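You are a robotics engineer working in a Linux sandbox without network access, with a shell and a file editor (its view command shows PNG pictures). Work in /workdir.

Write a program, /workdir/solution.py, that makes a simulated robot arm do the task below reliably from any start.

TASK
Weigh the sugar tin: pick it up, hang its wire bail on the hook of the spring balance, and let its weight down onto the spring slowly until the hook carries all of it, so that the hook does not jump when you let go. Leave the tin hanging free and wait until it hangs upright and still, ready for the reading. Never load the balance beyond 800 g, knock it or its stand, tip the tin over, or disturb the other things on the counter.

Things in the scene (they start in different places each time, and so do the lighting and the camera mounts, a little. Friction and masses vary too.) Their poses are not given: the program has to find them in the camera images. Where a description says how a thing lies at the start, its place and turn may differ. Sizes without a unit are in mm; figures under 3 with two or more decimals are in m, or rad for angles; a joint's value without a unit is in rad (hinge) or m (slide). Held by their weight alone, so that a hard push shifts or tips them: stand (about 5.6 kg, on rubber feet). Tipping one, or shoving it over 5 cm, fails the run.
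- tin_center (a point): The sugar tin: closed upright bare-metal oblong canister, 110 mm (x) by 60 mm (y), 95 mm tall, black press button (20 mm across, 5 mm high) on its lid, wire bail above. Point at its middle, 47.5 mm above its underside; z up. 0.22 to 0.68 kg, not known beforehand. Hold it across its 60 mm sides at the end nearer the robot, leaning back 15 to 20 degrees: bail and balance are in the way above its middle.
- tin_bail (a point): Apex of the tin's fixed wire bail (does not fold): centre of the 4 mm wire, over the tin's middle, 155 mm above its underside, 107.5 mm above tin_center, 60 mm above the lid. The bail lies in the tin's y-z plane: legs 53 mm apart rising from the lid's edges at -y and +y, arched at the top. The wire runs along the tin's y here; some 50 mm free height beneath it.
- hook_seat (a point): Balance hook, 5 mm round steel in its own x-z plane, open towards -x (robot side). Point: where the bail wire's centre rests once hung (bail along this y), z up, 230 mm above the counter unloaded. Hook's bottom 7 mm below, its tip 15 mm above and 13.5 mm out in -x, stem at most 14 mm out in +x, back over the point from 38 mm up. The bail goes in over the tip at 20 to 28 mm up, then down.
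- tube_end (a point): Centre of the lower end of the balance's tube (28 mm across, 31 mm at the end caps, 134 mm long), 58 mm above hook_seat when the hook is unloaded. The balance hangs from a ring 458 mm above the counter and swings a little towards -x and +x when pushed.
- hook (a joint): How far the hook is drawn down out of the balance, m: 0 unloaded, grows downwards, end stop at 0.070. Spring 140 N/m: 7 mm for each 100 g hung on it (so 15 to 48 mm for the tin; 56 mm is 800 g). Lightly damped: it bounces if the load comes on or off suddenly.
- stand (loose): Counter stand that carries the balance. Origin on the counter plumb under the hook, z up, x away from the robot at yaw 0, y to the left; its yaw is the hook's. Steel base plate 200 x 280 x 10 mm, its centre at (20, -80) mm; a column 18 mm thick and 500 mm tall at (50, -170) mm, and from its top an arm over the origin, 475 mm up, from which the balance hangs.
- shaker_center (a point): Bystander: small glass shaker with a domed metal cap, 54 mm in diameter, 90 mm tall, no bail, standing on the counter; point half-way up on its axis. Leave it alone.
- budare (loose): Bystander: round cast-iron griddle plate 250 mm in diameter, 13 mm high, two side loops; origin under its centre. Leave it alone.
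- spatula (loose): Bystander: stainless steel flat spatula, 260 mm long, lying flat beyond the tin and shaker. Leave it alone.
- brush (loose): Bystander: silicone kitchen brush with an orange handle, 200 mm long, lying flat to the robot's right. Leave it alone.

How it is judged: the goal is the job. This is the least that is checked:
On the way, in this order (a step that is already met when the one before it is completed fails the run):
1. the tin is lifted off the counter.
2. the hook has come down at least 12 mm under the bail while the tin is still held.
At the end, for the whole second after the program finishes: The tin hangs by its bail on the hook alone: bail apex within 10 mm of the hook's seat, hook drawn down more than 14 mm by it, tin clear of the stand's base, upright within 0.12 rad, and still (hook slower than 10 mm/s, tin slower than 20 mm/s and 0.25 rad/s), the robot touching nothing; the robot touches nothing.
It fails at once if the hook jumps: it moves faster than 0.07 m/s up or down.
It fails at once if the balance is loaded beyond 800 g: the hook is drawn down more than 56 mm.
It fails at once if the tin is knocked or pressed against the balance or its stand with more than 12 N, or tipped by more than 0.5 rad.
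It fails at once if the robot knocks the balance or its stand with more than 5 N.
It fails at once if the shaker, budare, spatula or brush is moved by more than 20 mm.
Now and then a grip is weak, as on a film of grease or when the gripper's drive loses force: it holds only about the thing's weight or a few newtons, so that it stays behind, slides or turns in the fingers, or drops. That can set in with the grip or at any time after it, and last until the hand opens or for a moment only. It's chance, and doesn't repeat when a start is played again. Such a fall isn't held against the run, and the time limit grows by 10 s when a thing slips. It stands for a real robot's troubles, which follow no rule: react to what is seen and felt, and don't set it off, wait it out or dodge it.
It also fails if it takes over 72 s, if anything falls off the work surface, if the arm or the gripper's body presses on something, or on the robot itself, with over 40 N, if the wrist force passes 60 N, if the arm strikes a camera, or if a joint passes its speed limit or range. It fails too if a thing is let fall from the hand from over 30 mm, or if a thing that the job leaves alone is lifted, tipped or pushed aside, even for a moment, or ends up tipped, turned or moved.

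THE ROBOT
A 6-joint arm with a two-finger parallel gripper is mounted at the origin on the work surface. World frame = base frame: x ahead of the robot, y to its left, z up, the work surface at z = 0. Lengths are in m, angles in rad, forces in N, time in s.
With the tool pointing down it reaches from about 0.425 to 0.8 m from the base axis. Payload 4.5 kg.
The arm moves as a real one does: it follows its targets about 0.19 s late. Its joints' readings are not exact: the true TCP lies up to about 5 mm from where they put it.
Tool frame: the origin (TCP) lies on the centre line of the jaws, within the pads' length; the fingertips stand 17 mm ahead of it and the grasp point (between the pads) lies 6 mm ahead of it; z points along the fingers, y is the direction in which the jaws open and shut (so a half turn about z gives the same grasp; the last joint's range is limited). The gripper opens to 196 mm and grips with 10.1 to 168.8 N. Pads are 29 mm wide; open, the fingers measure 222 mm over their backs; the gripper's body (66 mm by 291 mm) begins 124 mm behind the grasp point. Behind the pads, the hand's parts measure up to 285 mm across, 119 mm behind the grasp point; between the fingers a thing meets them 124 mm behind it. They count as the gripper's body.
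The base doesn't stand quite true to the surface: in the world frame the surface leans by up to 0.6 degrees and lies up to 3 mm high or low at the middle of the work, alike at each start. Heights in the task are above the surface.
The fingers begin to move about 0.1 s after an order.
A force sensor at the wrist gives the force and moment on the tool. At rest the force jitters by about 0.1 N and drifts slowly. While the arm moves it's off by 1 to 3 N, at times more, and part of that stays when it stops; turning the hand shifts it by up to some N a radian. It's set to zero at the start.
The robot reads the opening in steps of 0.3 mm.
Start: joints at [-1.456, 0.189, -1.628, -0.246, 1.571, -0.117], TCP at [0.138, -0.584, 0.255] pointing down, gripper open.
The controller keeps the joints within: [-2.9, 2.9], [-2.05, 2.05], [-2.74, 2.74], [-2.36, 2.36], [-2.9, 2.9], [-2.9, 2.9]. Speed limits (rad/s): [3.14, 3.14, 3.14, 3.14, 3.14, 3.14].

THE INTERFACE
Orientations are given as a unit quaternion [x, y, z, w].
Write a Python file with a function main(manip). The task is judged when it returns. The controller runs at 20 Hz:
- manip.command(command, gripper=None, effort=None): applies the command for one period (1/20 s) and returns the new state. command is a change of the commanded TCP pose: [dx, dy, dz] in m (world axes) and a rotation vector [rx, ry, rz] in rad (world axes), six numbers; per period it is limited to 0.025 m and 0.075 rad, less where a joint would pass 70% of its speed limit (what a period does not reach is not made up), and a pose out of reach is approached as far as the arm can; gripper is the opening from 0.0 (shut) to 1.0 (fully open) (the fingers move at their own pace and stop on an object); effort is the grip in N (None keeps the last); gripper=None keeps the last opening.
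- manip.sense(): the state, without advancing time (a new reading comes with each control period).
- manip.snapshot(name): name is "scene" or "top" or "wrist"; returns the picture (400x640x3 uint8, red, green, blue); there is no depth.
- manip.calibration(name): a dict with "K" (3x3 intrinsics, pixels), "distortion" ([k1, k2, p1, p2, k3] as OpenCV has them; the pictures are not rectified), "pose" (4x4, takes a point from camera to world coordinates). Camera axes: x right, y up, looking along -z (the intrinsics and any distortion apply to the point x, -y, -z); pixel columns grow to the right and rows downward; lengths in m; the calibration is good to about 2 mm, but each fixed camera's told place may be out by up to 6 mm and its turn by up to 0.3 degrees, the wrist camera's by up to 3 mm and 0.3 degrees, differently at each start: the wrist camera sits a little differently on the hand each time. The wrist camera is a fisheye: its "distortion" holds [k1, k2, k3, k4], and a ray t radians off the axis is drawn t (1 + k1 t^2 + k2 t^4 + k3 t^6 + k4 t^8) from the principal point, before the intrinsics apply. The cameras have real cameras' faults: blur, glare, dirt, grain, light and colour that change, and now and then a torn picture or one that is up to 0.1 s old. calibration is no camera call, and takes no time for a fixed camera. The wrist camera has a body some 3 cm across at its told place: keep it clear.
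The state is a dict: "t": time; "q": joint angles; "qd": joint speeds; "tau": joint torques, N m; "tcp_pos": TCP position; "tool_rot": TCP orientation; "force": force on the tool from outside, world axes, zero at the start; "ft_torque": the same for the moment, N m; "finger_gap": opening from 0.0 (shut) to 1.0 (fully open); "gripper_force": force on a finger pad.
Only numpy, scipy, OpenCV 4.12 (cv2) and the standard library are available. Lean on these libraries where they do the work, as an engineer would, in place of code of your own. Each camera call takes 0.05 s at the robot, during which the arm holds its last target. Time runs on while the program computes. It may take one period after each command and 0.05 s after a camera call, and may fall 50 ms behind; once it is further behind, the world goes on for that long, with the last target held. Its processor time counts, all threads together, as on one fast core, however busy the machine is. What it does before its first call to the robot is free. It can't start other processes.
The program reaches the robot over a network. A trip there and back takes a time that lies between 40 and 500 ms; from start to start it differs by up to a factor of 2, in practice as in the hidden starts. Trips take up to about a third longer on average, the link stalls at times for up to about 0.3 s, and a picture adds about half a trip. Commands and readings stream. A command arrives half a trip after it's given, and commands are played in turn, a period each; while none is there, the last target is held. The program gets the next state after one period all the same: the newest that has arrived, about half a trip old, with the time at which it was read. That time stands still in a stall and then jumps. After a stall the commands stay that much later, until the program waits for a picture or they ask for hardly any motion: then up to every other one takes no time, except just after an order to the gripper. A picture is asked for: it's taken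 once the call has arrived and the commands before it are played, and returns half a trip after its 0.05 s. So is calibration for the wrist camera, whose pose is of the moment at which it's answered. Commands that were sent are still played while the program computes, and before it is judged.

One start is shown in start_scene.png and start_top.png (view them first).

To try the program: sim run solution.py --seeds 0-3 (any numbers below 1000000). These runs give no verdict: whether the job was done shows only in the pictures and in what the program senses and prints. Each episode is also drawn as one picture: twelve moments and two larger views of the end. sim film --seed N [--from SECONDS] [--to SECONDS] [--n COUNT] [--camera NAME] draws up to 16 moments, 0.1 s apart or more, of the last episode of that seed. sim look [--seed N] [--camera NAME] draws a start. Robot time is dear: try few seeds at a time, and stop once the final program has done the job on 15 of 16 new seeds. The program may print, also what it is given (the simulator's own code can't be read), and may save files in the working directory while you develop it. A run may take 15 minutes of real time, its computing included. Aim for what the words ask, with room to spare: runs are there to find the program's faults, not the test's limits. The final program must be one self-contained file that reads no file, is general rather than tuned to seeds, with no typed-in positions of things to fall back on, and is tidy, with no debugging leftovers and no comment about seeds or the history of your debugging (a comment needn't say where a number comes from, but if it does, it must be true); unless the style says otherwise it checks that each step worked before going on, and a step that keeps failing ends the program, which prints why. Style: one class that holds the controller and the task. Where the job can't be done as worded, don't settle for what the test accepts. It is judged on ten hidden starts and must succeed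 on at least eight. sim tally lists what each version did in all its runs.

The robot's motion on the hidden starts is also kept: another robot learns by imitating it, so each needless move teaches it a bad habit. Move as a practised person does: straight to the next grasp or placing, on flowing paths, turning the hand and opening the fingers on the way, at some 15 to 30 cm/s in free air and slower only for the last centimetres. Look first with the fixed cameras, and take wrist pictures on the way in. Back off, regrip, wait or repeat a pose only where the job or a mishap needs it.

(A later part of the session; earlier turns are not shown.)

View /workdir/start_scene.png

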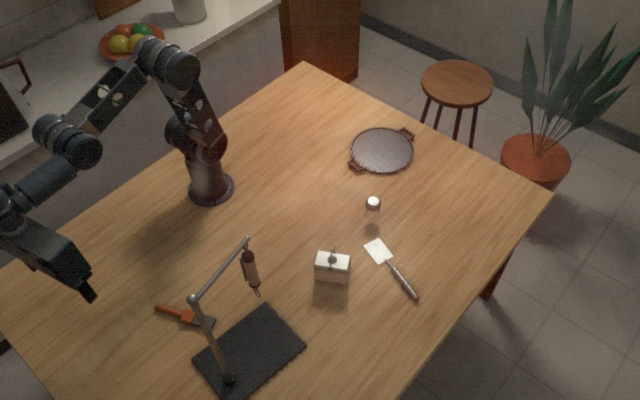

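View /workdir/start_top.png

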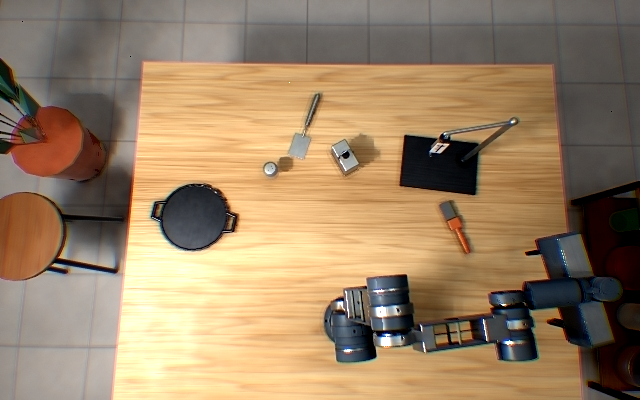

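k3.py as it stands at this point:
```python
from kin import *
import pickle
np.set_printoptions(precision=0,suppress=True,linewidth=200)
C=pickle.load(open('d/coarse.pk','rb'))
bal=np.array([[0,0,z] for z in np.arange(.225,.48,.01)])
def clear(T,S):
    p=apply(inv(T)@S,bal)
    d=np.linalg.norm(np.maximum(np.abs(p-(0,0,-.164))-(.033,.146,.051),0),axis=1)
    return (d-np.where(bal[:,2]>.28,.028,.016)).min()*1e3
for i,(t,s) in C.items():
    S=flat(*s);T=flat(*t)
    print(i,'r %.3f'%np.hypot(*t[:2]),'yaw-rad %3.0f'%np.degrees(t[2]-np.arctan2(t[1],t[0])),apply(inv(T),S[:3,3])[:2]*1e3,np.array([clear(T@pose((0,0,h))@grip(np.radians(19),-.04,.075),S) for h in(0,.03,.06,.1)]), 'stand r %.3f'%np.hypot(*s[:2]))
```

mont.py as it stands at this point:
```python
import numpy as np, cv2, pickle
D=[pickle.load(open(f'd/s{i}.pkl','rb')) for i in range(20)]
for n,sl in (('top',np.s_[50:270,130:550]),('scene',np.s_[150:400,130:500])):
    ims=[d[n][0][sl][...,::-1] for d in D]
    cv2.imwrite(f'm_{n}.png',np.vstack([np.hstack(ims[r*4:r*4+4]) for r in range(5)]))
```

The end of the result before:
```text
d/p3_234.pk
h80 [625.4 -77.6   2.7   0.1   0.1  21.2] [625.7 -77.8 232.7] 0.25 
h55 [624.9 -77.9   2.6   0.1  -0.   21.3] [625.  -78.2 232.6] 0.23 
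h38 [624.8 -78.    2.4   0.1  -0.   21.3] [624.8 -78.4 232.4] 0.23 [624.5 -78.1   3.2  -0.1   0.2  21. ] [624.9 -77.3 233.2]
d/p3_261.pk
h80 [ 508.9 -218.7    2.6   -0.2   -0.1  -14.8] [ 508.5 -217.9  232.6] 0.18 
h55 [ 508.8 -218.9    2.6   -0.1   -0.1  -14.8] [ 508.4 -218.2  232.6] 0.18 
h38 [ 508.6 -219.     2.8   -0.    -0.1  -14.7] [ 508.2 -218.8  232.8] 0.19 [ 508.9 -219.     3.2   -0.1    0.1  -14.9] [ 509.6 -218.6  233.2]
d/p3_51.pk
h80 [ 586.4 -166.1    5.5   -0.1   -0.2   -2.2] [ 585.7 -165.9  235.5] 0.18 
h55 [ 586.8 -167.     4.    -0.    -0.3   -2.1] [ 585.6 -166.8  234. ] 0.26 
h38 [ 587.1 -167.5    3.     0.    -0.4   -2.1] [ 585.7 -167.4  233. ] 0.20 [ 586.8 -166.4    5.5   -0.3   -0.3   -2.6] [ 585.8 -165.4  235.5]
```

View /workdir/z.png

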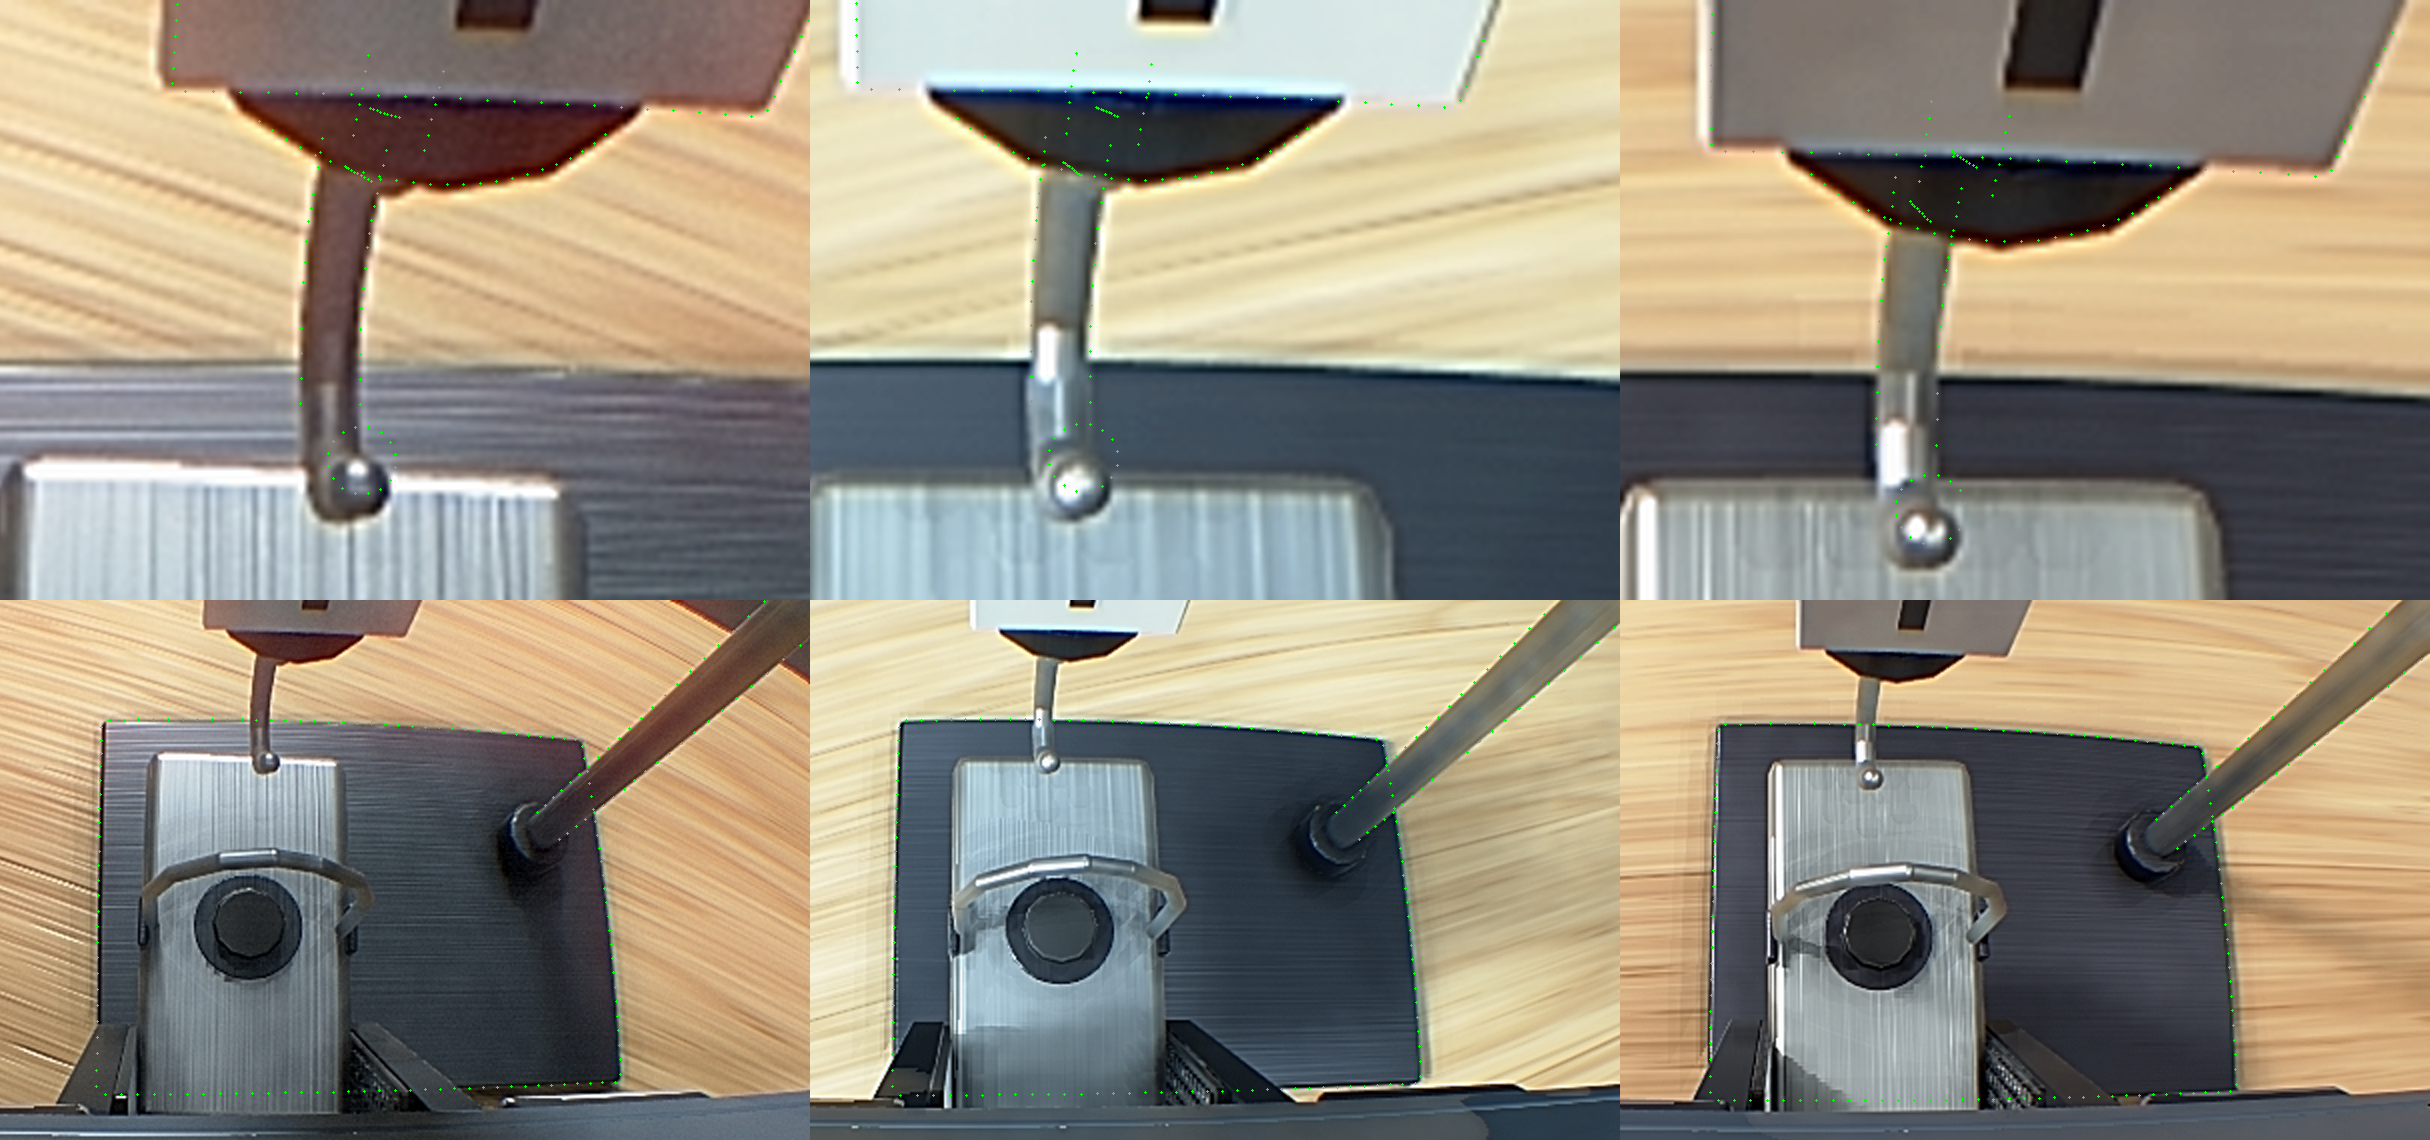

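```bash
cd /workdir; cat > solution.py <<'E'
"""Weigh the sugar tin: hang it on the spring balance and leave it hanging still.

The fixed cameras find the tin and the stand, and the wrist camera refines both by
fitting edge models. The moment at the wrist tells what the tin weighs, and later how
much of that the hook has taken over.

A hand pose is [x, y, z, yaw, lean]: the grasp point, the heading of the hand and the
angle by which it leans back from vertical. The wrist camera always faces outwards.
Poses of things are 4x4 matrices, with their origin in the middle of their underside.
"""
from itertools import product
from types import SimpleNamespace

import cv2
import numpy as np
from numpy.linalg import inv, norm
from scipy.interpolate import BSpline
from scipy.ndimage import gaussian_filter1d, maximum_filter
from scipy.spatial.transform import Rotation

cv2.setNumThreads(1)

PERIOD = 0.05
TIME_LIMIT = 72.0

# Arm and hand
SHOULDER_HEIGHT, SHOULDER_OFFSET = 0.2644, 0.0701
UPPER_ARM, FOREARM, WRIST_LINK, TOOL_LENGTH = 0.3739, 0.3106, 0.2244, 0.3006
ELBOW_RANGE = (0.5, 2.715)
GRASP_AHEAD = 0.006
STROKE = 0.196
OPENING = 0.088
GRIP, LIGHT_GRIP = 90.0, 10.1
HAND_BOXES = np.array([                                  # centre, half size; tool frame
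    [(0, 0, -0.164), (0.033, 0.146, 0.051)],             # body
    [(0, 0, -0.050), (0.020, 0.065, 0.067)],             # fingers
    [(0.065, -0.022, -0.228), (0.017, 0.017, 0.017)],    # camera
    [(0, 0, -0.290), (0.050, 0.050, 0.075)]])            # wrist

# Tin and balance
TIN_LENGTH, TIN_WIDTH, LID, APEX = 0.110, 0.060, 0.095, 0.155
SEAT, SPRING = 0.230, 140.0
PLATE_LOW, PLATE_HIGH = (-0.08, -0.22, 0.0), (0.12, 0.06, 0.010)
GRASP = (-0.040, 0.0, 0.078)                             # on the tin
LEAN, LEAST_LEAN = np.radians(19.0), np.radians(17.0)
LEVER = 0.118                                            # from the wrist sensor to the held tin
HOOK_VIEW = (-0.038, 0.0, 0.038)                         # bail apex, from the seat
HOOK_ENTRY = [(-0.030, 0, 0.024), (-0.014, 0, 0.024), (-0.001, 0, 0.024), (0, 0, 0.014), (0, 0, 0.007)]


class Failure(Exception):
    """The job cannot go on."""


class Mishap(Exception):
    """A step went wrong, and the tin has to be picked up anew."""


# ---------------------------------------------------------------- geometry

def pose(position=(0, 0, 0), rotvec=(0, 0, 0)):
    T = np.eye(4)
    T[:3, :3] = cv2.Rodrigues(np.asarray(rotvec, float))[0]
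    T[:3, 3] = position
    return T


def upright(position, yaw):
    return pose(position, (0, 0, yaw))


def yaw_of(T):
    return np.arctan2(-T[0, 1], T[1, 1])


def tilt_of(T):
    return np.arccos(min(T[2, 2], 1.0))


def apply(T, points):
    return np.asarray(points) @ T[:3, :3].T + T[:3, 3]


def tool_pose(hand):
    """TCP matrix of a hand pose, or one for each of many."""
    hand = np.asarray(hand)
    T = np.zeros(hand.shape[:-1] + (4, 4))
    T[..., :3, :3] = Rotation.from_euler("ZY", hand[..., 3:] * (1, -1)).as_matrix() * (1, -1, -1)
    T[..., :3, 3] = hand[..., :3] - GRASP_AHEAD * T[..., :3, 2]
    T[..., 3, 3] = 1
    return T


def hand_pose(T):
    return np.r_[apply(T, (0, 0, GRASP_AHEAD)), np.arctan2(T[0, 1], -T[1, 1]), np.arcsin(T[2, 0])]


def moved(hand, step):
    return hand + np.r_[step, 0, 0]


def backed_off(hand, distance):
    return moved(hand, -distance * tool_pose(hand)[:3, 2])


def arm_angles(hands):
    """Base turn, shoulder pitch, elbow bend and wrist pitch along a path."""
    T = tool_pose(hands)
    wrist = T[:, :3, 3] - TOOL_LENGTH * T[:, :3, 2]
    turn = np.arctan2(wrist[:, 1], wrist[:, 0]) - np.arcsin(
        np.minimum(SHOULDER_OFFSET / norm(wrist[:, :2], axis=1), 1))
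    out = np.c_[np.cos(turn), np.sin(turn), 0 * turn]
    link = np.arctan2((T[:, :3, 2] * out).sum(1), -T[:, 2, 2])
    r = (wrist * out).sum(1) - WRIST_LINK * np.cos(link)
    z = wrist[:, 2] - WRIST_LINK * np.sin(link) - SHOULDER_HEIGHT
    bend = np.arccos(np.clip((r * r + z * z - UPPER_ARM ** 2 - FOREARM ** 2) / (2 * UPPER_ARM * FOREARM), -1, 1))
    shoulder = np.arctan2(r, z) - np.arctan2(FOREARM * np.sin(bend), UPPER_ARM + FOREARM * np.cos(bend))
    return np.c_[turn, shoulder, bend, np.pi / 2 - link - shoulder - bend]


def reachable(hands):
    bend = arm_angles(np.atleast_2d(hands))[:, 2]
    return ELBOW_RANGE[0] < bend.min() and bend.max() < ELBOW_RANGE[1]


def clearance(frames, boxes, spheres):
    """For each frame, the least distance from its boxes to the spheres [x, y, z, radius]."""
    local = (spheres[:, :3] - frames[:, None, :3, 3]) @ frames[:, :3, :3]
    outside = np.maximum(np.abs(local[:, :, None] - boxes[:, 0]) - boxes[:, 1], 0)
    return (norm(outside, axis=-1).min(2) - spheres[:, 3]).min(1)


def beads(T, a, b, radius, count):
    return np.c_[apply(T, np.linspace(a, b, count)), np.full(count, radius)]


def spline(controls, count):
    degree = min(2, len(controls) - 1)
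    knots = np.r_[[0] * degree, np.linspace(0, 1, len(controls) - degree + 1), [1] * degree]
    return BSpline(knots, np.array(controls), degree)(np.linspace(0, 1, count))


# ---------------------------------------------------------------- edge models
# A model maps the eye's place, in the thing's frame, to edge samples [point, tangent].

def polyline(points, step):
    parts = []
    for a, b in zip(np.array(points[:-1], float), np.array(points[1:], float)):
        count = max(2, int(norm(b - a) / step))
        share = (np.arange(count)[:, None] + 0.5) / count
        parts.append(np.c_[a + share * (b - a), np.tile((b - a) / norm(b - a), (count, 1))])
    return np.vstack(parts)


def rectangle(low, high, z, step):
    return polyline([(low[0], low[1], z), (high[0], low[1], z), (high[0], high[1], z),
                     (low[0], high[1], z), (low[0], low[1], z)], step)


def ring(z, radius, count, start=0.0, stop=2 * np.pi):
    a = start + (stop - start) * (np.arange(count) + 0.5) / count
    return np.c_[radius * np.cos(a), radius * np.sin(a), np.full(count, z), -np.sin(a), np.cos(a), 0 * a]


def rod(eye, axis, radius):
    side = np.cross(axis[:, 3:], axis[:, :3] - eye)
    side = np.c_[radius * side / norm(side, axis=1, keepdims=True), 0 * side]
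    return np.vstack([axis + side, axis - side])


def ball(eye, centre, radius, count):
    sight = (eye - centre) / norm(eye - centre)
    across = np.cross(sight, (0, 1, 0))
    across /= norm(across)
    axes = np.array([across, np.cross(sight, across), sight])
    edge = ring(0, radius, count)
    return np.c_[edge[:, :3] @ axes + centre, edge[:, 3:] @ axes]


def box(eye, low, high, step):
    """The edges of a box that border on a face turned to the eye."""
    parts = []
    for axis, i, j in product(range(3), (0, 1), (0, 1)):
        u, v = (axis + 1) % 3, (axis + 2) % 3
        a = np.array(low, float)
        a[u], a[v] = (low, high)[i][u], (low, high)[j][v]
        if (2 * i - 1) * (eye[u] - a[u]) > 0 or (2 * j - 1) * (eye[v] - a[v]) > 0:
            b = a.copy()
            b[axis] = high[axis]
            parts.append(polyline([a, b], step))
    return np.vstack(parts)


def lid_rim(inset, z):
    x, y = TIN_LENGTH / 2 - inset, TIN_WIDTH / 2 - inset
    return np.vstack([polyline([(-0.05, s * y, z), (0.05, s * y, z)], 0.005) for s in (-1, 1)]
                     + [polyline([(s * x, -0.024, z), (s * x, 0.024, z)], 0.003) for s in (-1, 1)])


ARCH = np.linspace(0, np.pi, 8)
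BAIL = polyline([(0, 0.0265, 0.105),
                 *np.c_[0 * ARCH, 0.0265 * np.cos(ARCH), APEX - 0.0265 * (np.sin(ARCH).max() - np.sin(ARCH))],
                 (0, -0.0265, 0.105)], 0.0025)
LID_EDGES = np.vstack([ring(LID, 0.0153, 60), ring(LID + 0.005, 0.0098, 16),
                       lid_rim(0, LID - 0.003), lid_rim(0.003, LID)])
LID_OUTLINE = np.vstack([rectangle((-0.055, -0.03), (0.055, 0.03), LID, 0.004), ring(LID, 0.0125, 16)])
PLATE_EDGES = rectangle(PLATE_LOW, PLATE_HIGH, PLATE_HIGH[2], 0.008)
COLUMN = polyline([(0.05, -0.17, 0.04), (0.05, -0.17, 0.45)], 0.012)
STAND_ARM = polyline([(0.05, -0.17, 0.475), (0, 0, 0.475)], 0.015)
HOOK_STEM = polyline([(0.006, 0, 0.260), (0.0115, 0, 0.250), (0.0115, 0, 0.237),
                      (0.008, 0, 0.229), (0, 0, 0.2255)], 0.002)
TUBE_EDGES = np.vstack([ring(0.288, 0.0153, 24, np.pi - 0.8, np.pi + 0.8),
                        polyline([(-0.018, -0.0168, 0.33), (-0.018, -0.0168, 0.3015),
                                  (-0.018, 0.0168, 0.3015), (-0.018, 0.0168, 0.33)], 0.0015)])


def tin_far(eye):
    return np.vstack([box(eye, (-0.055, -0.03, 0), (0.055, 0.03, LID), 0.012), ring(LID, 0.0125, 14)])


def tin_near(eye):
    return np.vstack([LID_EDGES, rod(eye, BAIL, 0.002)])


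def shaker_far(eye):
    return ball(eye, np.array([0, 0, 0.075]), 0.024, 24)


def stand_far(eye):
    return np.vstack([PLATE_EDGES[::2], rod(eye, COLUMN[::2], 0.009), rod(eye, STAND_ARM, 0.006)])


def stand_near(eye):
    return np.vstack([PLATE_EDGES, rod(eye, COLUMN, 0.009)])


def balance_near(eye):
    return np.vstack([TUBE_EDGES, rod(eye, HOOK_STEM, 0.0025),
                      ball(eye, np.array([-0.0135, 0, SEAT + 0.0125]), 0.0026, 16)])


# ---------------------------------------------------------------- vision

def directions(colour):
    """Edge direction as a vector of the doubled angle, whose length levels off at 1."""
    gx, gy = cv2.Sobel(colour, -1, 1, 0, scale=1 / 8), cv2.Sobel(colour, -1, 0, 1, scale=1 / 8)
    xx, yy, xy = (cv2.transform(a * b, np.full((1, 3), 1 / 3)) for a, b in ((gx, gx), (gy, gy), (gx, gy)))
    strength = xx + yy + 30.0
    return np.dstack([(xx - yy) / strength, 2 * xy / strength])


def make_view(image, lens, camera, rows):
    """A picture with its camera; only the first `rows` rows show the scene."""
    gain = 190 / max(np.percentile(image[:rows:4, ::4], 85), 20)
    colour = cv2.GaussianBlur(image.astype(np.float32) * np.float32(gain), (0, 0), 0.7)
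    return SimpleNamespace(colour=colour, directions=directions(colour), camera=camera, rows=rows,
                           K=np.asarray(lens["K"]), distortion=np.asarray(lens["distortion"]))


def project(view, points):
    """Pixels of world points, through a fisheye or a lens with radial distortion."""
    local = (points - view.camera[:3, 3]) @ view.camera[:3, :3]
    xy = local[..., :2] * (1, -1) / np.maximum(-local[..., 2:], 1e-3)
    r = norm(xy, axis=-1, keepdims=True) + 1e-9
    if len(view.distortion) == 4:
        angle = np.arctan(r)
        xy = xy * angle / r * np.polyval(np.r_[view.distortion[::-1], 1], angle ** 2)
    else:
        xy = xy * np.polyval(np.r_[view.distortion[[4, 1, 0]], 1], np.minimum(r * r, 0.8))
    return xy * np.diag(view.K)[:2] + view.K[:2, 2]


def sample(image, pixels):
    return cv2.remap(image, pixels.astype(np.float32), None, cv2.INTER_LINEAR, borderMode=cv2.BORDER_REPLICATE)


def draw_model(view, model, T):
    """The model's points that fall in the picture, with their pixels and unit tangents there."""
    edges = model(apply(inv(T), view.camera[:3, 3]))
    pixels = project(view, apply(T, edges[:, :3]))
    along = project(view, apply(T, edges[:, :3] + 1e-3 * edges[:, 3:])) - pixels
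    along /= norm(along, axis=1, keepdims=True) + 1e-9
    seen = np.all((pixels > 2) & (pixels < (view.colour.shape[1] - 3, view.rows)), axis=1)
    return edges[seen, :3], pixels[seen], along[seen]


def score_shifts(view, model, T, span, step):
    """How well the picture's edges agree with the model on a grid of level shifts."""
    offsets = np.arange(-span, span + step / 2, step)
    shifts = np.stack(np.meshgrid(offsets, offsets, [0.0], indexing="ij"), -1).reshape(-1, 3)
    points, _, along = draw_model(view, model, T)
    if len(points) < 10:
        return shifts, np.zeros((len(offsets),) * 2)
    found = sample(view.directions, project(view, apply(T, points) + shifts[:, None]))
    angle = 2 * np.arctan2(along[:, 1], along[:, 0])
    scores = -(found[..., 0] @ np.cos(angle) + found[..., 1] @ np.sin(angle)) / len(angle)
    return shifts, scores.reshape(len(offsets), -1)


def seek(view, model, starts, span, step):
    """The best level shift of any of the start poses, and its score."""
    results = []
    for T in starts:
        shifts, scores = score_shifts(view, model, T, span, step)
        results.append((pose(shifts[scores.argmax()]) @ T, scores.max()))
    return max(results, key=lambda result: result[1])


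def propose(view, outline, step, yaws, count):
    """Likely poses of a level outline within reach, by template matching on its plane."""
    xs, ys = np.arange(0.2, 0.95, step), np.arange(-0.65, 0.65, step)
    plane = np.stack(np.meshgrid(xs, ys, outline[:1, 2], indexing="ij"), -1)[:, :, 0]
    field = cv2.GaussianBlur(directions(sample(view.colour, project(view, plane))), (0, 0), 0.7)
    half = int(norm(outline[:, :2], axis=1).max() / step) + 2
    field = np.pad(field, ((half, half), (half, half), (0, 0)))
    scores = []
    for yaw in yaws:
        T = upright((0, 0, 0), yaw)
        cells = np.round(apply(T, outline[:, :3]) / step).astype(int) + half
        angle = 2 * np.arctan2(*apply(T, outline[:, 3:]).T[:2])
        template = np.zeros((2 * half + 1, 2 * half + 1, 2), np.float32)
        template[cells[:, 0], cells[:, 1]] = -np.c_[np.cos(angle), np.sin(angle)]
        scores.append(cv2.matchTemplate(field, template, cv2.TM_CCORR))
    best, which = np.max(scores, 0), np.argmax(scores, 0)
    peaks = sorted(zip(*np.nonzero(best == maximum_filter(best, 13))), key=lambda cell: -best[cell])
    return [upright((xs[i], ys[j], 0), yaws[which[i, j]]) for i, j in peaks[:count]]


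def locate(views, model, proposals, slack, turns=(0.0,)):
    """The proposal that the views support best, refined: its pose in each view, and the mean score.

    The views may disagree by `slack` cells of 3 mm.
    """
    def support(T):
        return sum(maximum_filter(score_shifts(view, model, T, 0.018, 0.003)[1], slack + 1) for view in views).max()

    best = max(proposals, key=support)
    options = [[seek(view, model, [best @ upright((0, 0, 0), turn)], 0.016, 0.002) for view in views]
               for turn in turns]
    poses, scores = zip(*max(options, key=lambda option: sum(score for _, score in option)))
    return poses, np.mean(scores)


def nearest_edges(view, pixels, along, reach):
    """Distance across each model edge to the likeliest edge in the picture, and trust in that edge."""
    across = along[:, ::-1] * (1, -1)
    steps = np.arange(-reach - 1, reach + 1.01, 0.5)
    profile = sum(sample(view.colour, (pixels + k * along)[:, None] + steps[:, None] * across[:, None])
                  for k in (-1.5, 0, 1.5)) / 3
    slope = norm(profile[:, 2:] - profile[:, :-2], axis=2) / np.sqrt(3)
    steps, left, mid, right = steps[2:-2], slope[:, :-2], slope[:, 1:-1], slope[:, 2:]
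    merit = np.where((mid >= left) & (mid >= right), mid * np.exp(-(steps / reach) ** 2), 0)
    peak = np.arange(len(pixels)), merit.argmax(1)
    left, mid, right = left[peak], mid[peak], right[peak]
    offset = steps[peak[1]] + np.clip(0.25 * (left - right) / np.minimum(left - 2 * mid + right, -1e-6), -1, 1)
    return across, offset, (merit[peak] > 0) * mid ** 2 / (mid ** 2 + 36)


def fit(view, model, start, spread, pivot, reaches=(5, 4, 3, 2, 2, 1.5)):
    """Robust fit of a model's pose to the picture's edges, and the share of its edges that were found.

    `spread` is how far the pose is expected to be from `start`, in shift and turn about `pivot`.
    """
    def placed(x):
        return start @ pose(pivot) @ pose(x[:3], x[3:]) @ pose(-np.array(pivot))

    x, prior = np.zeros(6), np.array(spread, float) ** -2
    for reach in reaches:
        points, pixels, along = draw_model(view, model, placed(x))
        if len(points) < 20:
            return start, 0.0
        across, offset, trust = nearest_edges(view, pixels, along, reach)
        J = np.stack([((project(view, apply(placed(x + 1e-5 * d), points)) - pixels) * across).sum(1) / 1e-5
                      for d in np.eye(6)], 1)
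        change = np.zeros(6)
        for _ in range(4):
            weight = trust / (1 + (4 * (J @ change - offset) / reach) ** 2)
            change = np.linalg.solve(J.T @ (weight[:, None] * J) + np.diag(prior),
                                     J.T @ (weight * offset) - prior * x)
        x += change
    return placed(x), np.mean(trust * (np.abs(J @ change - offset) < 0.8))


def unhidden(model, view, T, tin):
    """The model, near the pose T, without the part that the held tin and the fingers hide."""
    corners = [(x, s * y, LID) for x, y in ((0.058, 0.036), (-0.03, 0.04), (-0.07, 0.085)) for s in (-1, 1)]
    hull = cv2.convexHull(project(view, apply(tin, corners)).astype(np.float32))
    pixels = project(view, apply(T, model(apply(inv(T), view.camera[:3, 3]))[:, :3]))
    keep = np.array([cv2.pointPolygonTest(hull, (float(u), float(v)), False) < 0 for u, v in pixels])
    return lambda eye: model(eye)[keep]


class TinWeigher:
    """The controller and the task."""

    def __init__(self, manip):
        self.manip = manip
        self.state = manip.sense()
        self.target = hand_pose(self.tool())
        self.lens = manip.calibration("wrist")
        self.mount = inv(self.tool()) @ self.lens["pose"]
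        self.stand = self.tin = self.shaker = self.scene = None
        self.held = None        # pose of the tin in the tool frame
        self.moment = None      # what the tin's weight adds to the wrist moment

    # ------------------------------------------------------------ controller

    def tool(self):
        return pose(self.state["tcp_pos"], Rotation.from_quat(self.state["tool_rot"]).as_rotvec())

    def gap(self):
        return self.state["finger_gap"] * STROKE

    def step(self, hand, opening=None, effort=None):
        old, new = tool_pose(self.target), tool_pose(hand)
        turn = Rotation.from_matrix(new[:3, :3] @ old[:3, :3].T).as_rotvec()
        self.state = self.manip.command(np.r_[new[:3, 3] - old[:3, 3], turn], effort=effort,
                                        gripper=None if opening is None else opening / STROKE)
        self.target = np.array(hand)

    def hold(self, seconds, **gripper):
        for _ in range(round(seconds / PERIOD)):
            self.step(self.target, **gripper)

    def move(self, controls, speed, ramp=0.5, opening=None, stop=None):
        """Glide along a spline to the last control pose. Returns False if `stop` cut the move short."""
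        path = spline([self.target, *controls], 200)
        delta = np.diff(path, axis=0)
        pace = np.max([norm(delta[:, :3], axis=1) / speed, norm(delta[:, 3:], axis=1) / 0.9,
                       np.abs(np.diff(arm_angles(path), axis=0)).max(1) / 1.3], axis=0)
        clock = np.r_[0, np.cumsum(gaussian_filter1d(pace, 4, mode="nearest"))]
        window = np.hanning(round(ramp / PERIOD) + 2)[1:-1]
        rate = np.convolve(np.ones(max(1, int(np.ceil(clock[-1] / PERIOD)))), window)
        for time in clock[-1] * np.cumsum(rate) / rate.sum():
            self.step([np.interp(time, clock, column) for column in path.T], opening)
            if stop and stop():
                return False
        return True

    def settle(self, count=5):
        """Wait for the arm to stand still. Returns the mean load over `count` fresh readings."""
        loads = []
        for _ in range(40):
            before = self.state["t"]
            self.hold(PERIOD)
            if self.state["t"] > before and np.abs(self.state["qd"]).max() < 0.012 and self.arrived():
                loads.append(self.load())
            if len(loads) == count:
                return np.mean(loads, axis=0)
        return self.load()

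    def arrived(self):
        return norm(hand_pose(self.tool())[:3] - self.target[:3]) < 0.002

    def load(self):
        """Downward force on the hand, and the moment about the line of the jaws."""
        return np.array([-self.state["force"][2], -self.state["ft_torque"] @ self.tool()[:3, 1]])

    def picture(self, name):
        image = self.manip.snapshot(name)
        self.state = self.manip.sense()
        if name == "wrist":
            return make_view(image, self.lens, self.tool() @ self.mount, 245)
        lens = self.manip.calibration(name)
        return make_view(image, lens, np.array(lens["pose"]), len(image) - 3)

    # ------------------------------------------------------------ seeing

    def survey(self):
        """Find the stand, the tin and the shaker in the fixed cameras."""
        for _ in range(3):
            views = [self.picture("top"), self.picture("scene")]
            turns = np.radians(np.arange(-4, 4.1, 1))
            proposals = [T for view in views
                         for T in propose(view, PLATE_EDGES, 0.008, np.radians(np.arange(-60, 61, 4)), 2)]
            stands, stand_score = locate(views, stand_far, proposals, 6, turns)
            self.stand = upright(np.mean(stands, 0)[:3, 3], yaw_of(stands[0]))
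            for view, seen in zip(views, stands):
                view.camera[:3, 3] += self.stand[:3, 3] - seen[:3, 3]
            if stand_score > 0.4 and self.find_tin(views):
                self.find_shaker(views)
                self.scene = views[1]
                return
        raise Failure("the fixed cameras show no stand, or no upright tin")

    def find_tin(self, views):
        proposals = [T for view in views
                     for T in propose(view, LID_OUTLINE, 0.004, np.radians(np.arange(-90, 90, 7.5)), 6)]
        tins, score = locate(views, tin_far, proposals, 2, np.radians(np.arange(-4.5, 4.6, 1.5)))
        place, yaw = np.mean(tins, 0)[:3, 3], yaw_of(tins[0])
        bearing = np.arctan2(place[1], place[0])
        self.tin = upright(place, bearing + (yaw - bearing + np.pi / 2) % np.pi - np.pi / 2)
        return score > 0.25

    def find_shaker(self, views):
        proposals = [T for view in views for T in propose(view, ring(0.075, 0.024, 32), 0.004, [0.0], 6)
                     if norm(T[:2, 3] - self.tin[:2, 3]) > 0.06]
        shakers, score = locate(views, shaker_far, proposals, 2)
        self.shaker = np.mean(shakers, 0)[:3, 3] if score > 0.3 else None

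    def see_standing_tin(self):
        """Refine the pose of the tin on the counter with the wrist camera."""
        for _ in range(3):
            view = self.picture("wrist")
            starts = [self.tin @ upright((0, 0, 0), turn) for turn in np.radians([-6, -3, 0, 3, 6])]
            start, _ = seek(view, tin_near, starts, 0.018, 0.0012)
            tin, found = fit(view, tin_near, start, (0.01, 0.01, 0.01, 0.004, 0.004, 0.05), (0, 0, LID))
            if found > 0.35:
                self.tin = upright(tin[:3, 3], yaw_of(tin))
                return
        raise Mishap("the wrist camera does not find the tin")

    def see_held_tin(self, view):
        """Pose of the tin in the fingers, where it can slide and turn about the line of the jaws."""
        expected = self.tool() @ self.held
        start, _ = seek(view, tin_near, [expected], 0.010, 0.001)
        tin, found = fit(view, tin_near, start, (0.01, 0.01, 0.005, 0.003, 0.03, 0.02), (0, 0, LID))
        return tin if found > 0.35 else None

    def see_hook(self):
        """Poses of the held tin and of the stand, both from one wrist picture."""
        for _ in range(3):
            view = self.picture("wrist")
            tin = self.see_held_tin(view)
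            if tin is None:
                continue
            base = unhidden(stand_near, view, self.stand, tin)
            starts = [self.stand @ upright((0, 0, 0), turn) for turn in np.radians([-2, 0, 2])]
            stand, _ = seek(view, base, starts, 0.016, 0.0016)
            stand, base_found = fit(view, base, stand, (0.01, 0.01, 0.01, 0.006, 0.006, 0.05), (0, 0, 0))
            stand, _ = seek(view, balance_near, [stand], 0.004, 0.0004)
            stand, hook_found = fit(view, balance_near, stand, (0.003, 0.003, 0.0002, 1e-4, 1e-4, 1e-4),
                                    (0, 0, SEAT), (3, 2, 1.5))
            if base_found > 0.4 and hook_found > 0.3:
                return tin, stand
        if tin is None:
            raise Mishap("the tin is no longer where it was in the fingers")
        raise Mishap("the wrist camera does not find the hook")

    # ------------------------------------------------------------ planning

    def obstacles(self, with_tin=False):
        parts = [beads(self.stand, (0, 0, 0.238), (0, 0, 0.278), 0.016, 4),
                 beads(self.stand, (0, 0, 0.305), (0, 0, 0.470), 0.025, 9),
                 beads(self.stand, (0, 0, 0.475), (0.05, -0.17, 0.485), 0.015, 7),
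                 beads(self.stand, (0.05, -0.17, 0.02), (0.05, -0.17, 0.50), 0.014, 16)]
        if with_tin:
            parts += [beads(self.tin, (0, -0.012, 0.14), (0, 0.012, 0.14), 0.018, 2),
                      beads(self.tin, (-0.03, 0, 0.06), (0.03, 0, 0.06), 0.04, 3)]
        return np.vstack(parts)

    def room(self, hands, with_tin=False):
        """Distance from the hand, and what it holds, to the stand (and the standing tin) at each pose."""
        tools, obstacles = tool_pose(np.atleast_2d(hands)), self.obstacles(with_tin)
        room = clearance(tools, HAND_BOXES, obstacles)
        if self.held is not None:
            bail = np.array([[(0, 0, 0.126), (0.003, 0.029, 0.031)]])
            room = np.minimum(room, clearance(tools @ self.held, bail, obstacles))
        return room

    def route(self, lead_out, lead_in, with_tin=False):
        """Control poses from `lead_out` to `lead_in`, bowed towards the base just enough to clear the stand."""
        first, last = [self.target, *lead_out][-1], lead_in[0]
        best, least = None, -np.inf
        for inward, rise in sorted(product(np.arange(0, 0.21, 0.02), (0, 0.05, 0.10)), key=np.sum):
            middle = np.linspace(first, last, 4)[1:3]
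            middle[:, :2] *= 1 - inward / norm(middle[:, :2], axis=1, keepdims=True)
            middle[:, 2] += rise
            controls = [*lead_out, *middle, *lead_in]
            path = spline([self.target, *controls], 50)
            if not reachable(path[2:]) or norm(path[:, :2], axis=1).min() < 0.33:
                continue
            room = self.room(path, with_tin)
            wanted = np.min([np.full(len(path), 0.05)] + [
                0.8 * room[end] + 0.2 * norm(path[:, :3] - path[end, :3], axis=1) for end in (0, -1)], axis=0)
            spare = (room - wanted).min()
            if spare >= 0:
                return controls
            if spare > least and room.min() > 0.008:
                best, least = controls, spare
        if best is None:
            raise Failure("there is no clear path past the stand")
        return best

    def best_grasp(self, tin, leans, twists):
        """The first grasp within reach that leaves room to the balance; a twist turns the tin as the jaws shut."""
        for twist, lean in product(twists, leans):
            hand = np.r_[apply(tin, GRASP), yaw_of(tin) + twist, lean]
            nearby = [hand, backed_off(hand, 0.075), moved(hand, (0, 0, 0.06)), moved(hand, (0, 0, 0.11))]
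            if reachable(nearby) and self.room(nearby).min() > 0.018:
                return hand
        return None

    def plan_grasp(self):
        """A grasp, and whether it leans back far enough to keep the camera off the balance."""
        twists = np.radians([0, -8, 8, -16, 16, -24, 24])
        grasp = self.best_grasp(self.tin, np.linspace(LEAN, LEAST_LEAN, 3), twists[:1])
        if grasp is None and reachable(np.r_[apply(self.tin, GRASP), yaw_of(self.tin), LEAST_LEAN]):
            grasp = self.best_grasp(self.tin, [LEAN, LEAST_LEAN], twists)
        if grasp is not None:
            return grasp, True
        grasp = self.best_grasp(self.tin, np.radians(np.arange(16, -21, -2)), twists)
        if grasp is None:
            raise Failure("the tin stands where the hand cannot grasp it")
        return grasp, False

    def free_spot(self, near):
        """The nearest bare patch of counter where the tin can be grasped with the full lean."""
        def warmth(points):
            colour = sample(self.scene.colour, project(self.scene, points)[None])[0]
            return (colour[:, 0] - colour[:, 2]) / (colour.sum(1) + 1)

        def patch(x, y, count):
            return np.array(list(product(np.linspace(-x, x, count), np.linspace(-y, y, count), [0.0])))

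        wood = np.median(warmth(apply(near, patch(0.2, 0.2, 15))))
        footprint, best, least = patch(0.06, 0.04, 9), None, np.inf
        for shift in sorted(patch(0.12, 0.12, 25), key=norm):
            if norm(shift) > least:
                break
            spot = pose(shift) @ near
            on_stand = apply(inv(self.stand) @ spot, footprint)[:, :2]
            if np.all((on_stand > PLATE_LOW[:2]) & (on_stand < PLATE_HIGH[:2]), axis=1).any():
                continue
            if self.shaker is not None and norm(np.maximum(
                    np.abs(apply(inv(spot), self.shaker)[:2]) - (0.055, 0.045), 0)) < 0.042:
                continue
            if self.best_grasp(pose(-0.005 * spot[:3, 0]) @ spot, [LEAN], [0.0]) is None:
                continue
            points = apply(spot, footprint)
            uncovered = np.any(np.abs(apply(inv(self.first_place), points)[:, :2]) > (0.07, 0.05), axis=1)
            cost = norm(shift) + 0.2 * np.mean(uncovered & (warmth(points) < 0.5 * wood))
            if cost < least:
                best, least = spot, cost
        if best is None:
            raise Failure("there is no free place to put the tin")
        return best

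    def hand_for_bail(self, offset):
        """The hand pose that holds the tin upright, its apex `offset` from the hook's seat."""
        yaw = yaw_of(self.stand)
        apex = apply(self.stand, (0, 0, SEAT)) + apply(upright((0, 0, 0), yaw), offset)
        return hand_pose(upright(apex - (0, 0, APEX), yaw) @ inv(self.held))

    # ------------------------------------------------------------ the task

    def open_hand(self):
        self.held = None
        for _ in range(30):
            self.step(self.target, opening=OPENING)
            if self.gap() > TIN_WIDTH + 0.01:
                return
        raise Failure("the fingers do not open")

    def close_hand(self):
        """Grip the standing tin, which the jaws centre and square between them."""
        for _ in range(30):
            self.step(self.target, opening=0.0, effort=GRIP)
            if self.state["gripper_force"] > 0.8 * GRIP or self.gap() < TIN_WIDTH - 0.01:
                break
        yaw = self.target[3]
        inside = apply(inv(self.tin), self.target[:3]) * (1, 0, 1)
        self.held = inv(tool_pose(self.target)) @ upright(self.target[:3], yaw) @ pose(-inside)
        if abs(self.gap() - TIN_WIDTH) > 0.006:
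            raise Mishap("the fingers did not close on the tin's sides")

    def reach(self):
        """Bring the open fingers round the tin's near end, with a look from above on the way."""
        above = backed_off(self.plan_grasp()[0], 0.075)
        self.move(self.route([], [moved(above, (0, 0, 0.03)), above], with_tin=True), 0.30, 0.7, OPENING)
        self.hold(0.2)
        self.see_standing_tin()
        grasp, leaning = self.plan_grasp()
        self.move([backed_off(grasp, 0.04), grasp], 0.12)
        if not leaning:
            self.draw_out()

    def draw_out(self):
        """Shift a tin that the elbow cannot reach with the full lean, then lean the open hand round it."""
        self.settle(1)
        self.close_hand()
        start = self.target
        spot = self.free_spot(tool_pose(start) @ self.held)
        end = hand_pose(spot @ inv(self.held))
        self.move([moved(start, (0, 0, 0.008)), moved(end, (0, 0, 0.008)), end], 0.08, 0.4)
        self.hold(0.15)
        self.open_hand()
        self.tin = spot
        self.move([np.r_[apply(spot, GRASP), yaw_of(spot), LEAN]], 0.1, 0.4)

    def pick_up(self):
        """Grip the tin, lift it just clear of the counter and feel its weight."""
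        empty = self.settle(6)
        self.close_hand()
        self.move([moved(self.target, (0, 0, 0.012))], 0.04, 0.3)
        weight, self.moment = self.settle(6) - empty
        if weight < 1.5 or abs(self.moment / LEVER - weight) > 0.6 + 0.15 * weight:
            raise Mishap("the tin did not come up with the hand")
        tin = self.see_held_tin(self.picture("wrist"))
        if tin is None or tilt_of(tin) > 0.04:
            raise Mishap("the tin turned in the fingers")
        self.held = inv(self.tool()) @ upright(apply(tin, (0, 0, APEX)) - (0, 0, APEX), self.target[3])
        if apply(inv(self.held), self.mount[:3, 3])[0] > -0.042:
            raise Mishap("this grip would bring the camera too near the balance")

    def carry(self):
        """Lift the tin above the things on the counter and bring its bail before the hook."""
        view = self.hand_for_bail(HOOK_VIEW)
        rise = [np.r_[self.target[:2], z, self.target[3:]] for z in (view[2] - 0.07, view[2] - 0.02)]
        rise.append(np.r_[self.target[:2], view[2] + 0.005, self.target[3:]])
        lead_in = [self.hand_for_bail(np.add(HOOK_VIEW, (-0.02, 0, 0))), view]
        if not self.move(self.route(rise, lead_in), 0.22, 0.7, stop=self.dropped):
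            raise Mishap("the tin slipped from the fingers")

    def dropped(self):
        return self.gap() < TIN_WIDTH - 0.008

    def hook_on(self):
        """Pass the bail over the hook's tip and let the tin down until the hand carries none of it."""
        carried = self.settle(6)
        tin, self.stand = self.see_hook()
        if tilt_of(tin) > 0.04:
            raise Mishap("the tin turned in the fingers")
        self.target = hand_pose(self.tool())
        self.held = inv(self.tool()) @ upright(apply(tin, (0, 0, APEX)) - (0, 0, APEX), self.target[3])
        self.move([self.hand_for_bail(offset) for offset in HOOK_ENTRY], 0.05, 0.3)

        seated = self.hand_for_bail((0, 0, 0))[2]
        stiffness = SPRING * LEVER
        level = seated - self.moment / stiffness
        levels, speed = [], 0.0
        for _ in range(200):
            height, share = hand_pose(self.tool())[2], (carried - self.load())[1]
            if share > 0.25 * self.moment:
                levels.append(height - (self.moment - share) / stiffness)
                level = np.mean(levels[-10:])
            elif height < seated - 0.008 - 0.25 * self.moment / stiffness:
                raise Mishap("the bail missed the hook")
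            left = self.target[2] - max(level, seated - 0.053)
            if left < 0.0002:
                break
            speed = min(speed + 0.004, 0.016 if self.target[2] > seated - 0.003 else 0.024, 0.002 + 3 * left)
            self.step(moved(self.target, (0, 0, -speed * PERIOD)))
        for _ in range(3):
            left = (self.moment - (carried - self.settle(6))[1]) / stiffness
            if abs(left) < 0.0006:
                return
            self.move([moved(self.target, (0, 0, -np.clip(left, -0.004, 0.004)))], 0.01, 0.2)
        raise Mishap("the hook does not take the tin's weight")

    def let_go(self):
        self.tin = tool_pose(self.target) @ self.held
        self.hold(0.2, effort=LIGHT_GRIP)
        self.open_hand()
        self.move([backed_off(self.target, 0.08)], 0.15)

    def wait_until_still(self):
        """Watch the hanging tin until it has stopped swinging."""
        self.hold(0.2)
        track = []
        while self.state["t"] < TIME_LIMIT - 3:
            view = self.picture("wrist")
            start, _ = seek(view, tin_near, [self.tin], 0.010, 0.001)
            tin, found = fit(view, tin_near, start, (0.01, 0.01, 0.005, 0.05, 0.05, 0.1), (0, 0, LID))
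            if found < 0.3:
                continue
            turn = Rotation.from_matrix(self.tin[:3, :3].T @ tin[:3, :3]).as_rotvec()
            track.append((self.state["t"], *apply(tin, (0, 0, LID)), *turn))
            if track[-1][0] - track[0][0] > 5:
                return
        raise Failure("the tin does not come to rest")

    def run(self):
        self.survey()
        self.first_place = self.tin
        self.reach()
        self.pick_up()
        self.carry()
        self.hook_on()
        self.let_go()
        self.wait_until_still()
        print(f"The tin hangs still on the balance; it weighs about {self.moment / LEVER / 9.81 * 1000:.0f} g.")


def main(manip):
    try:
        TinWeigher(manip).run()
    except (Failure, Mishap) as failure:
        print(f"Stopped: {failure}.")
E
cat > t4.py <<'E'
from solution import *
import pickle,time,sys
np.set_printoptions(precision=3,suppress=True,linewidth=200)
import solution as S
class M:
    def __init__(s,d): s.d=d
    def sense(s): return s.d['s']
    def calibration(s,n): return s.d[n][1]
    def snapshot(s,n): return s.d[n][0]
C=pickle.load(open('d/coarse.pk','rb'))
ol=S.locate
def loc(*a):
    r=ol(*a);print('%.2f'%r[1],end=' ');return r
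S.locate=loc
ims=[]
for i in range(20):
    d=pickle.load(open(f'd/s{i}.pkl','rb'));w=TinWeigher(M(d));t=time.process_time();w.survey();t1=time.process_time()
    w.first_place=w.tin
    g,ok=w.plan_grasp();ab=backed_off(g,.075);c=w.route([], [moved(ab,(0,0,.03)),ab],True);p=spline([w.target,*c],50);t2=time.process_time()
    print(i,(w.tin[:2,3]-C[i][0][:2]),'%.3f'%(yaw_of(w.tin)-C[i][0][2]),w.stand[:2,3]-C[i][1][:2],w.shaker,ok,np.degrees([g[3]-yaw_of(w.tin),g[4]]).round(),'rmin %.2f room %.3f'%(norm(p[:,:2],axis=1).min(),w.room(p,True).min()),'%.2f %.2f'%(t1-t,t2-t1),end=' ')
    if not ok: print('shift',w.free_spot(w.tin)[:2,3]-w.tin[:2,3],'%.2f'%(time.process_time()-t2),end='')
    print()
    im=d['scene'][0].copy()
    if w.shaker is not None: cv2.circle(im,tuple(project(w.scene,w.shaker+(0,0,.075)).astype(int).tolist()),12,(0,255,0))
    ims.append(im[130:330,230:450,::-1])
cv2.imwrite('z.png',np.vstack([np.hstack(ims[r*5:r*5+5]) for r in range(4)]))
E
OMP_NUM_THREADS=1 python3 t4.py
```

View /workdir/z.png

```text
0.69 0.52 0.74 0 [ 0. -0.] -0.009 [ 0.001 -0.   ] [0.548 0.07  0.   ] True [ 0. 19.] rmin 0.33 room 0.024 0.61 0.00 
0.71 0.55 0.61 1 [ 0.001 -0.   ] -0.000 [-0.001  0.001] [0.513 0.079 0.   ] True [ 0. 19.] rmin 0.39 room 0.024 0.61 0.00 
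0.74 0.54 0.61 
Traceback (most recent call last):
  File "/workdir/t4.py", line 19, in <module>
    g,ok=w.plan_grasp();ab=backed_off(g,.075);c=w.route([], [moved(ab,(0,0,.03)),ab],True);p=spline([w.target,*c],50);t2=time.process_time()
                                                ~~~~~~~^^^^^^^^^^^^^^^^^^^^^^^^^^^^^^^^^^^
  File "/workdir/solution.py", line 582, in route
    raise Failure("there is no clear path past the stand")
solution.Failure: there is no clear path past the stand
```

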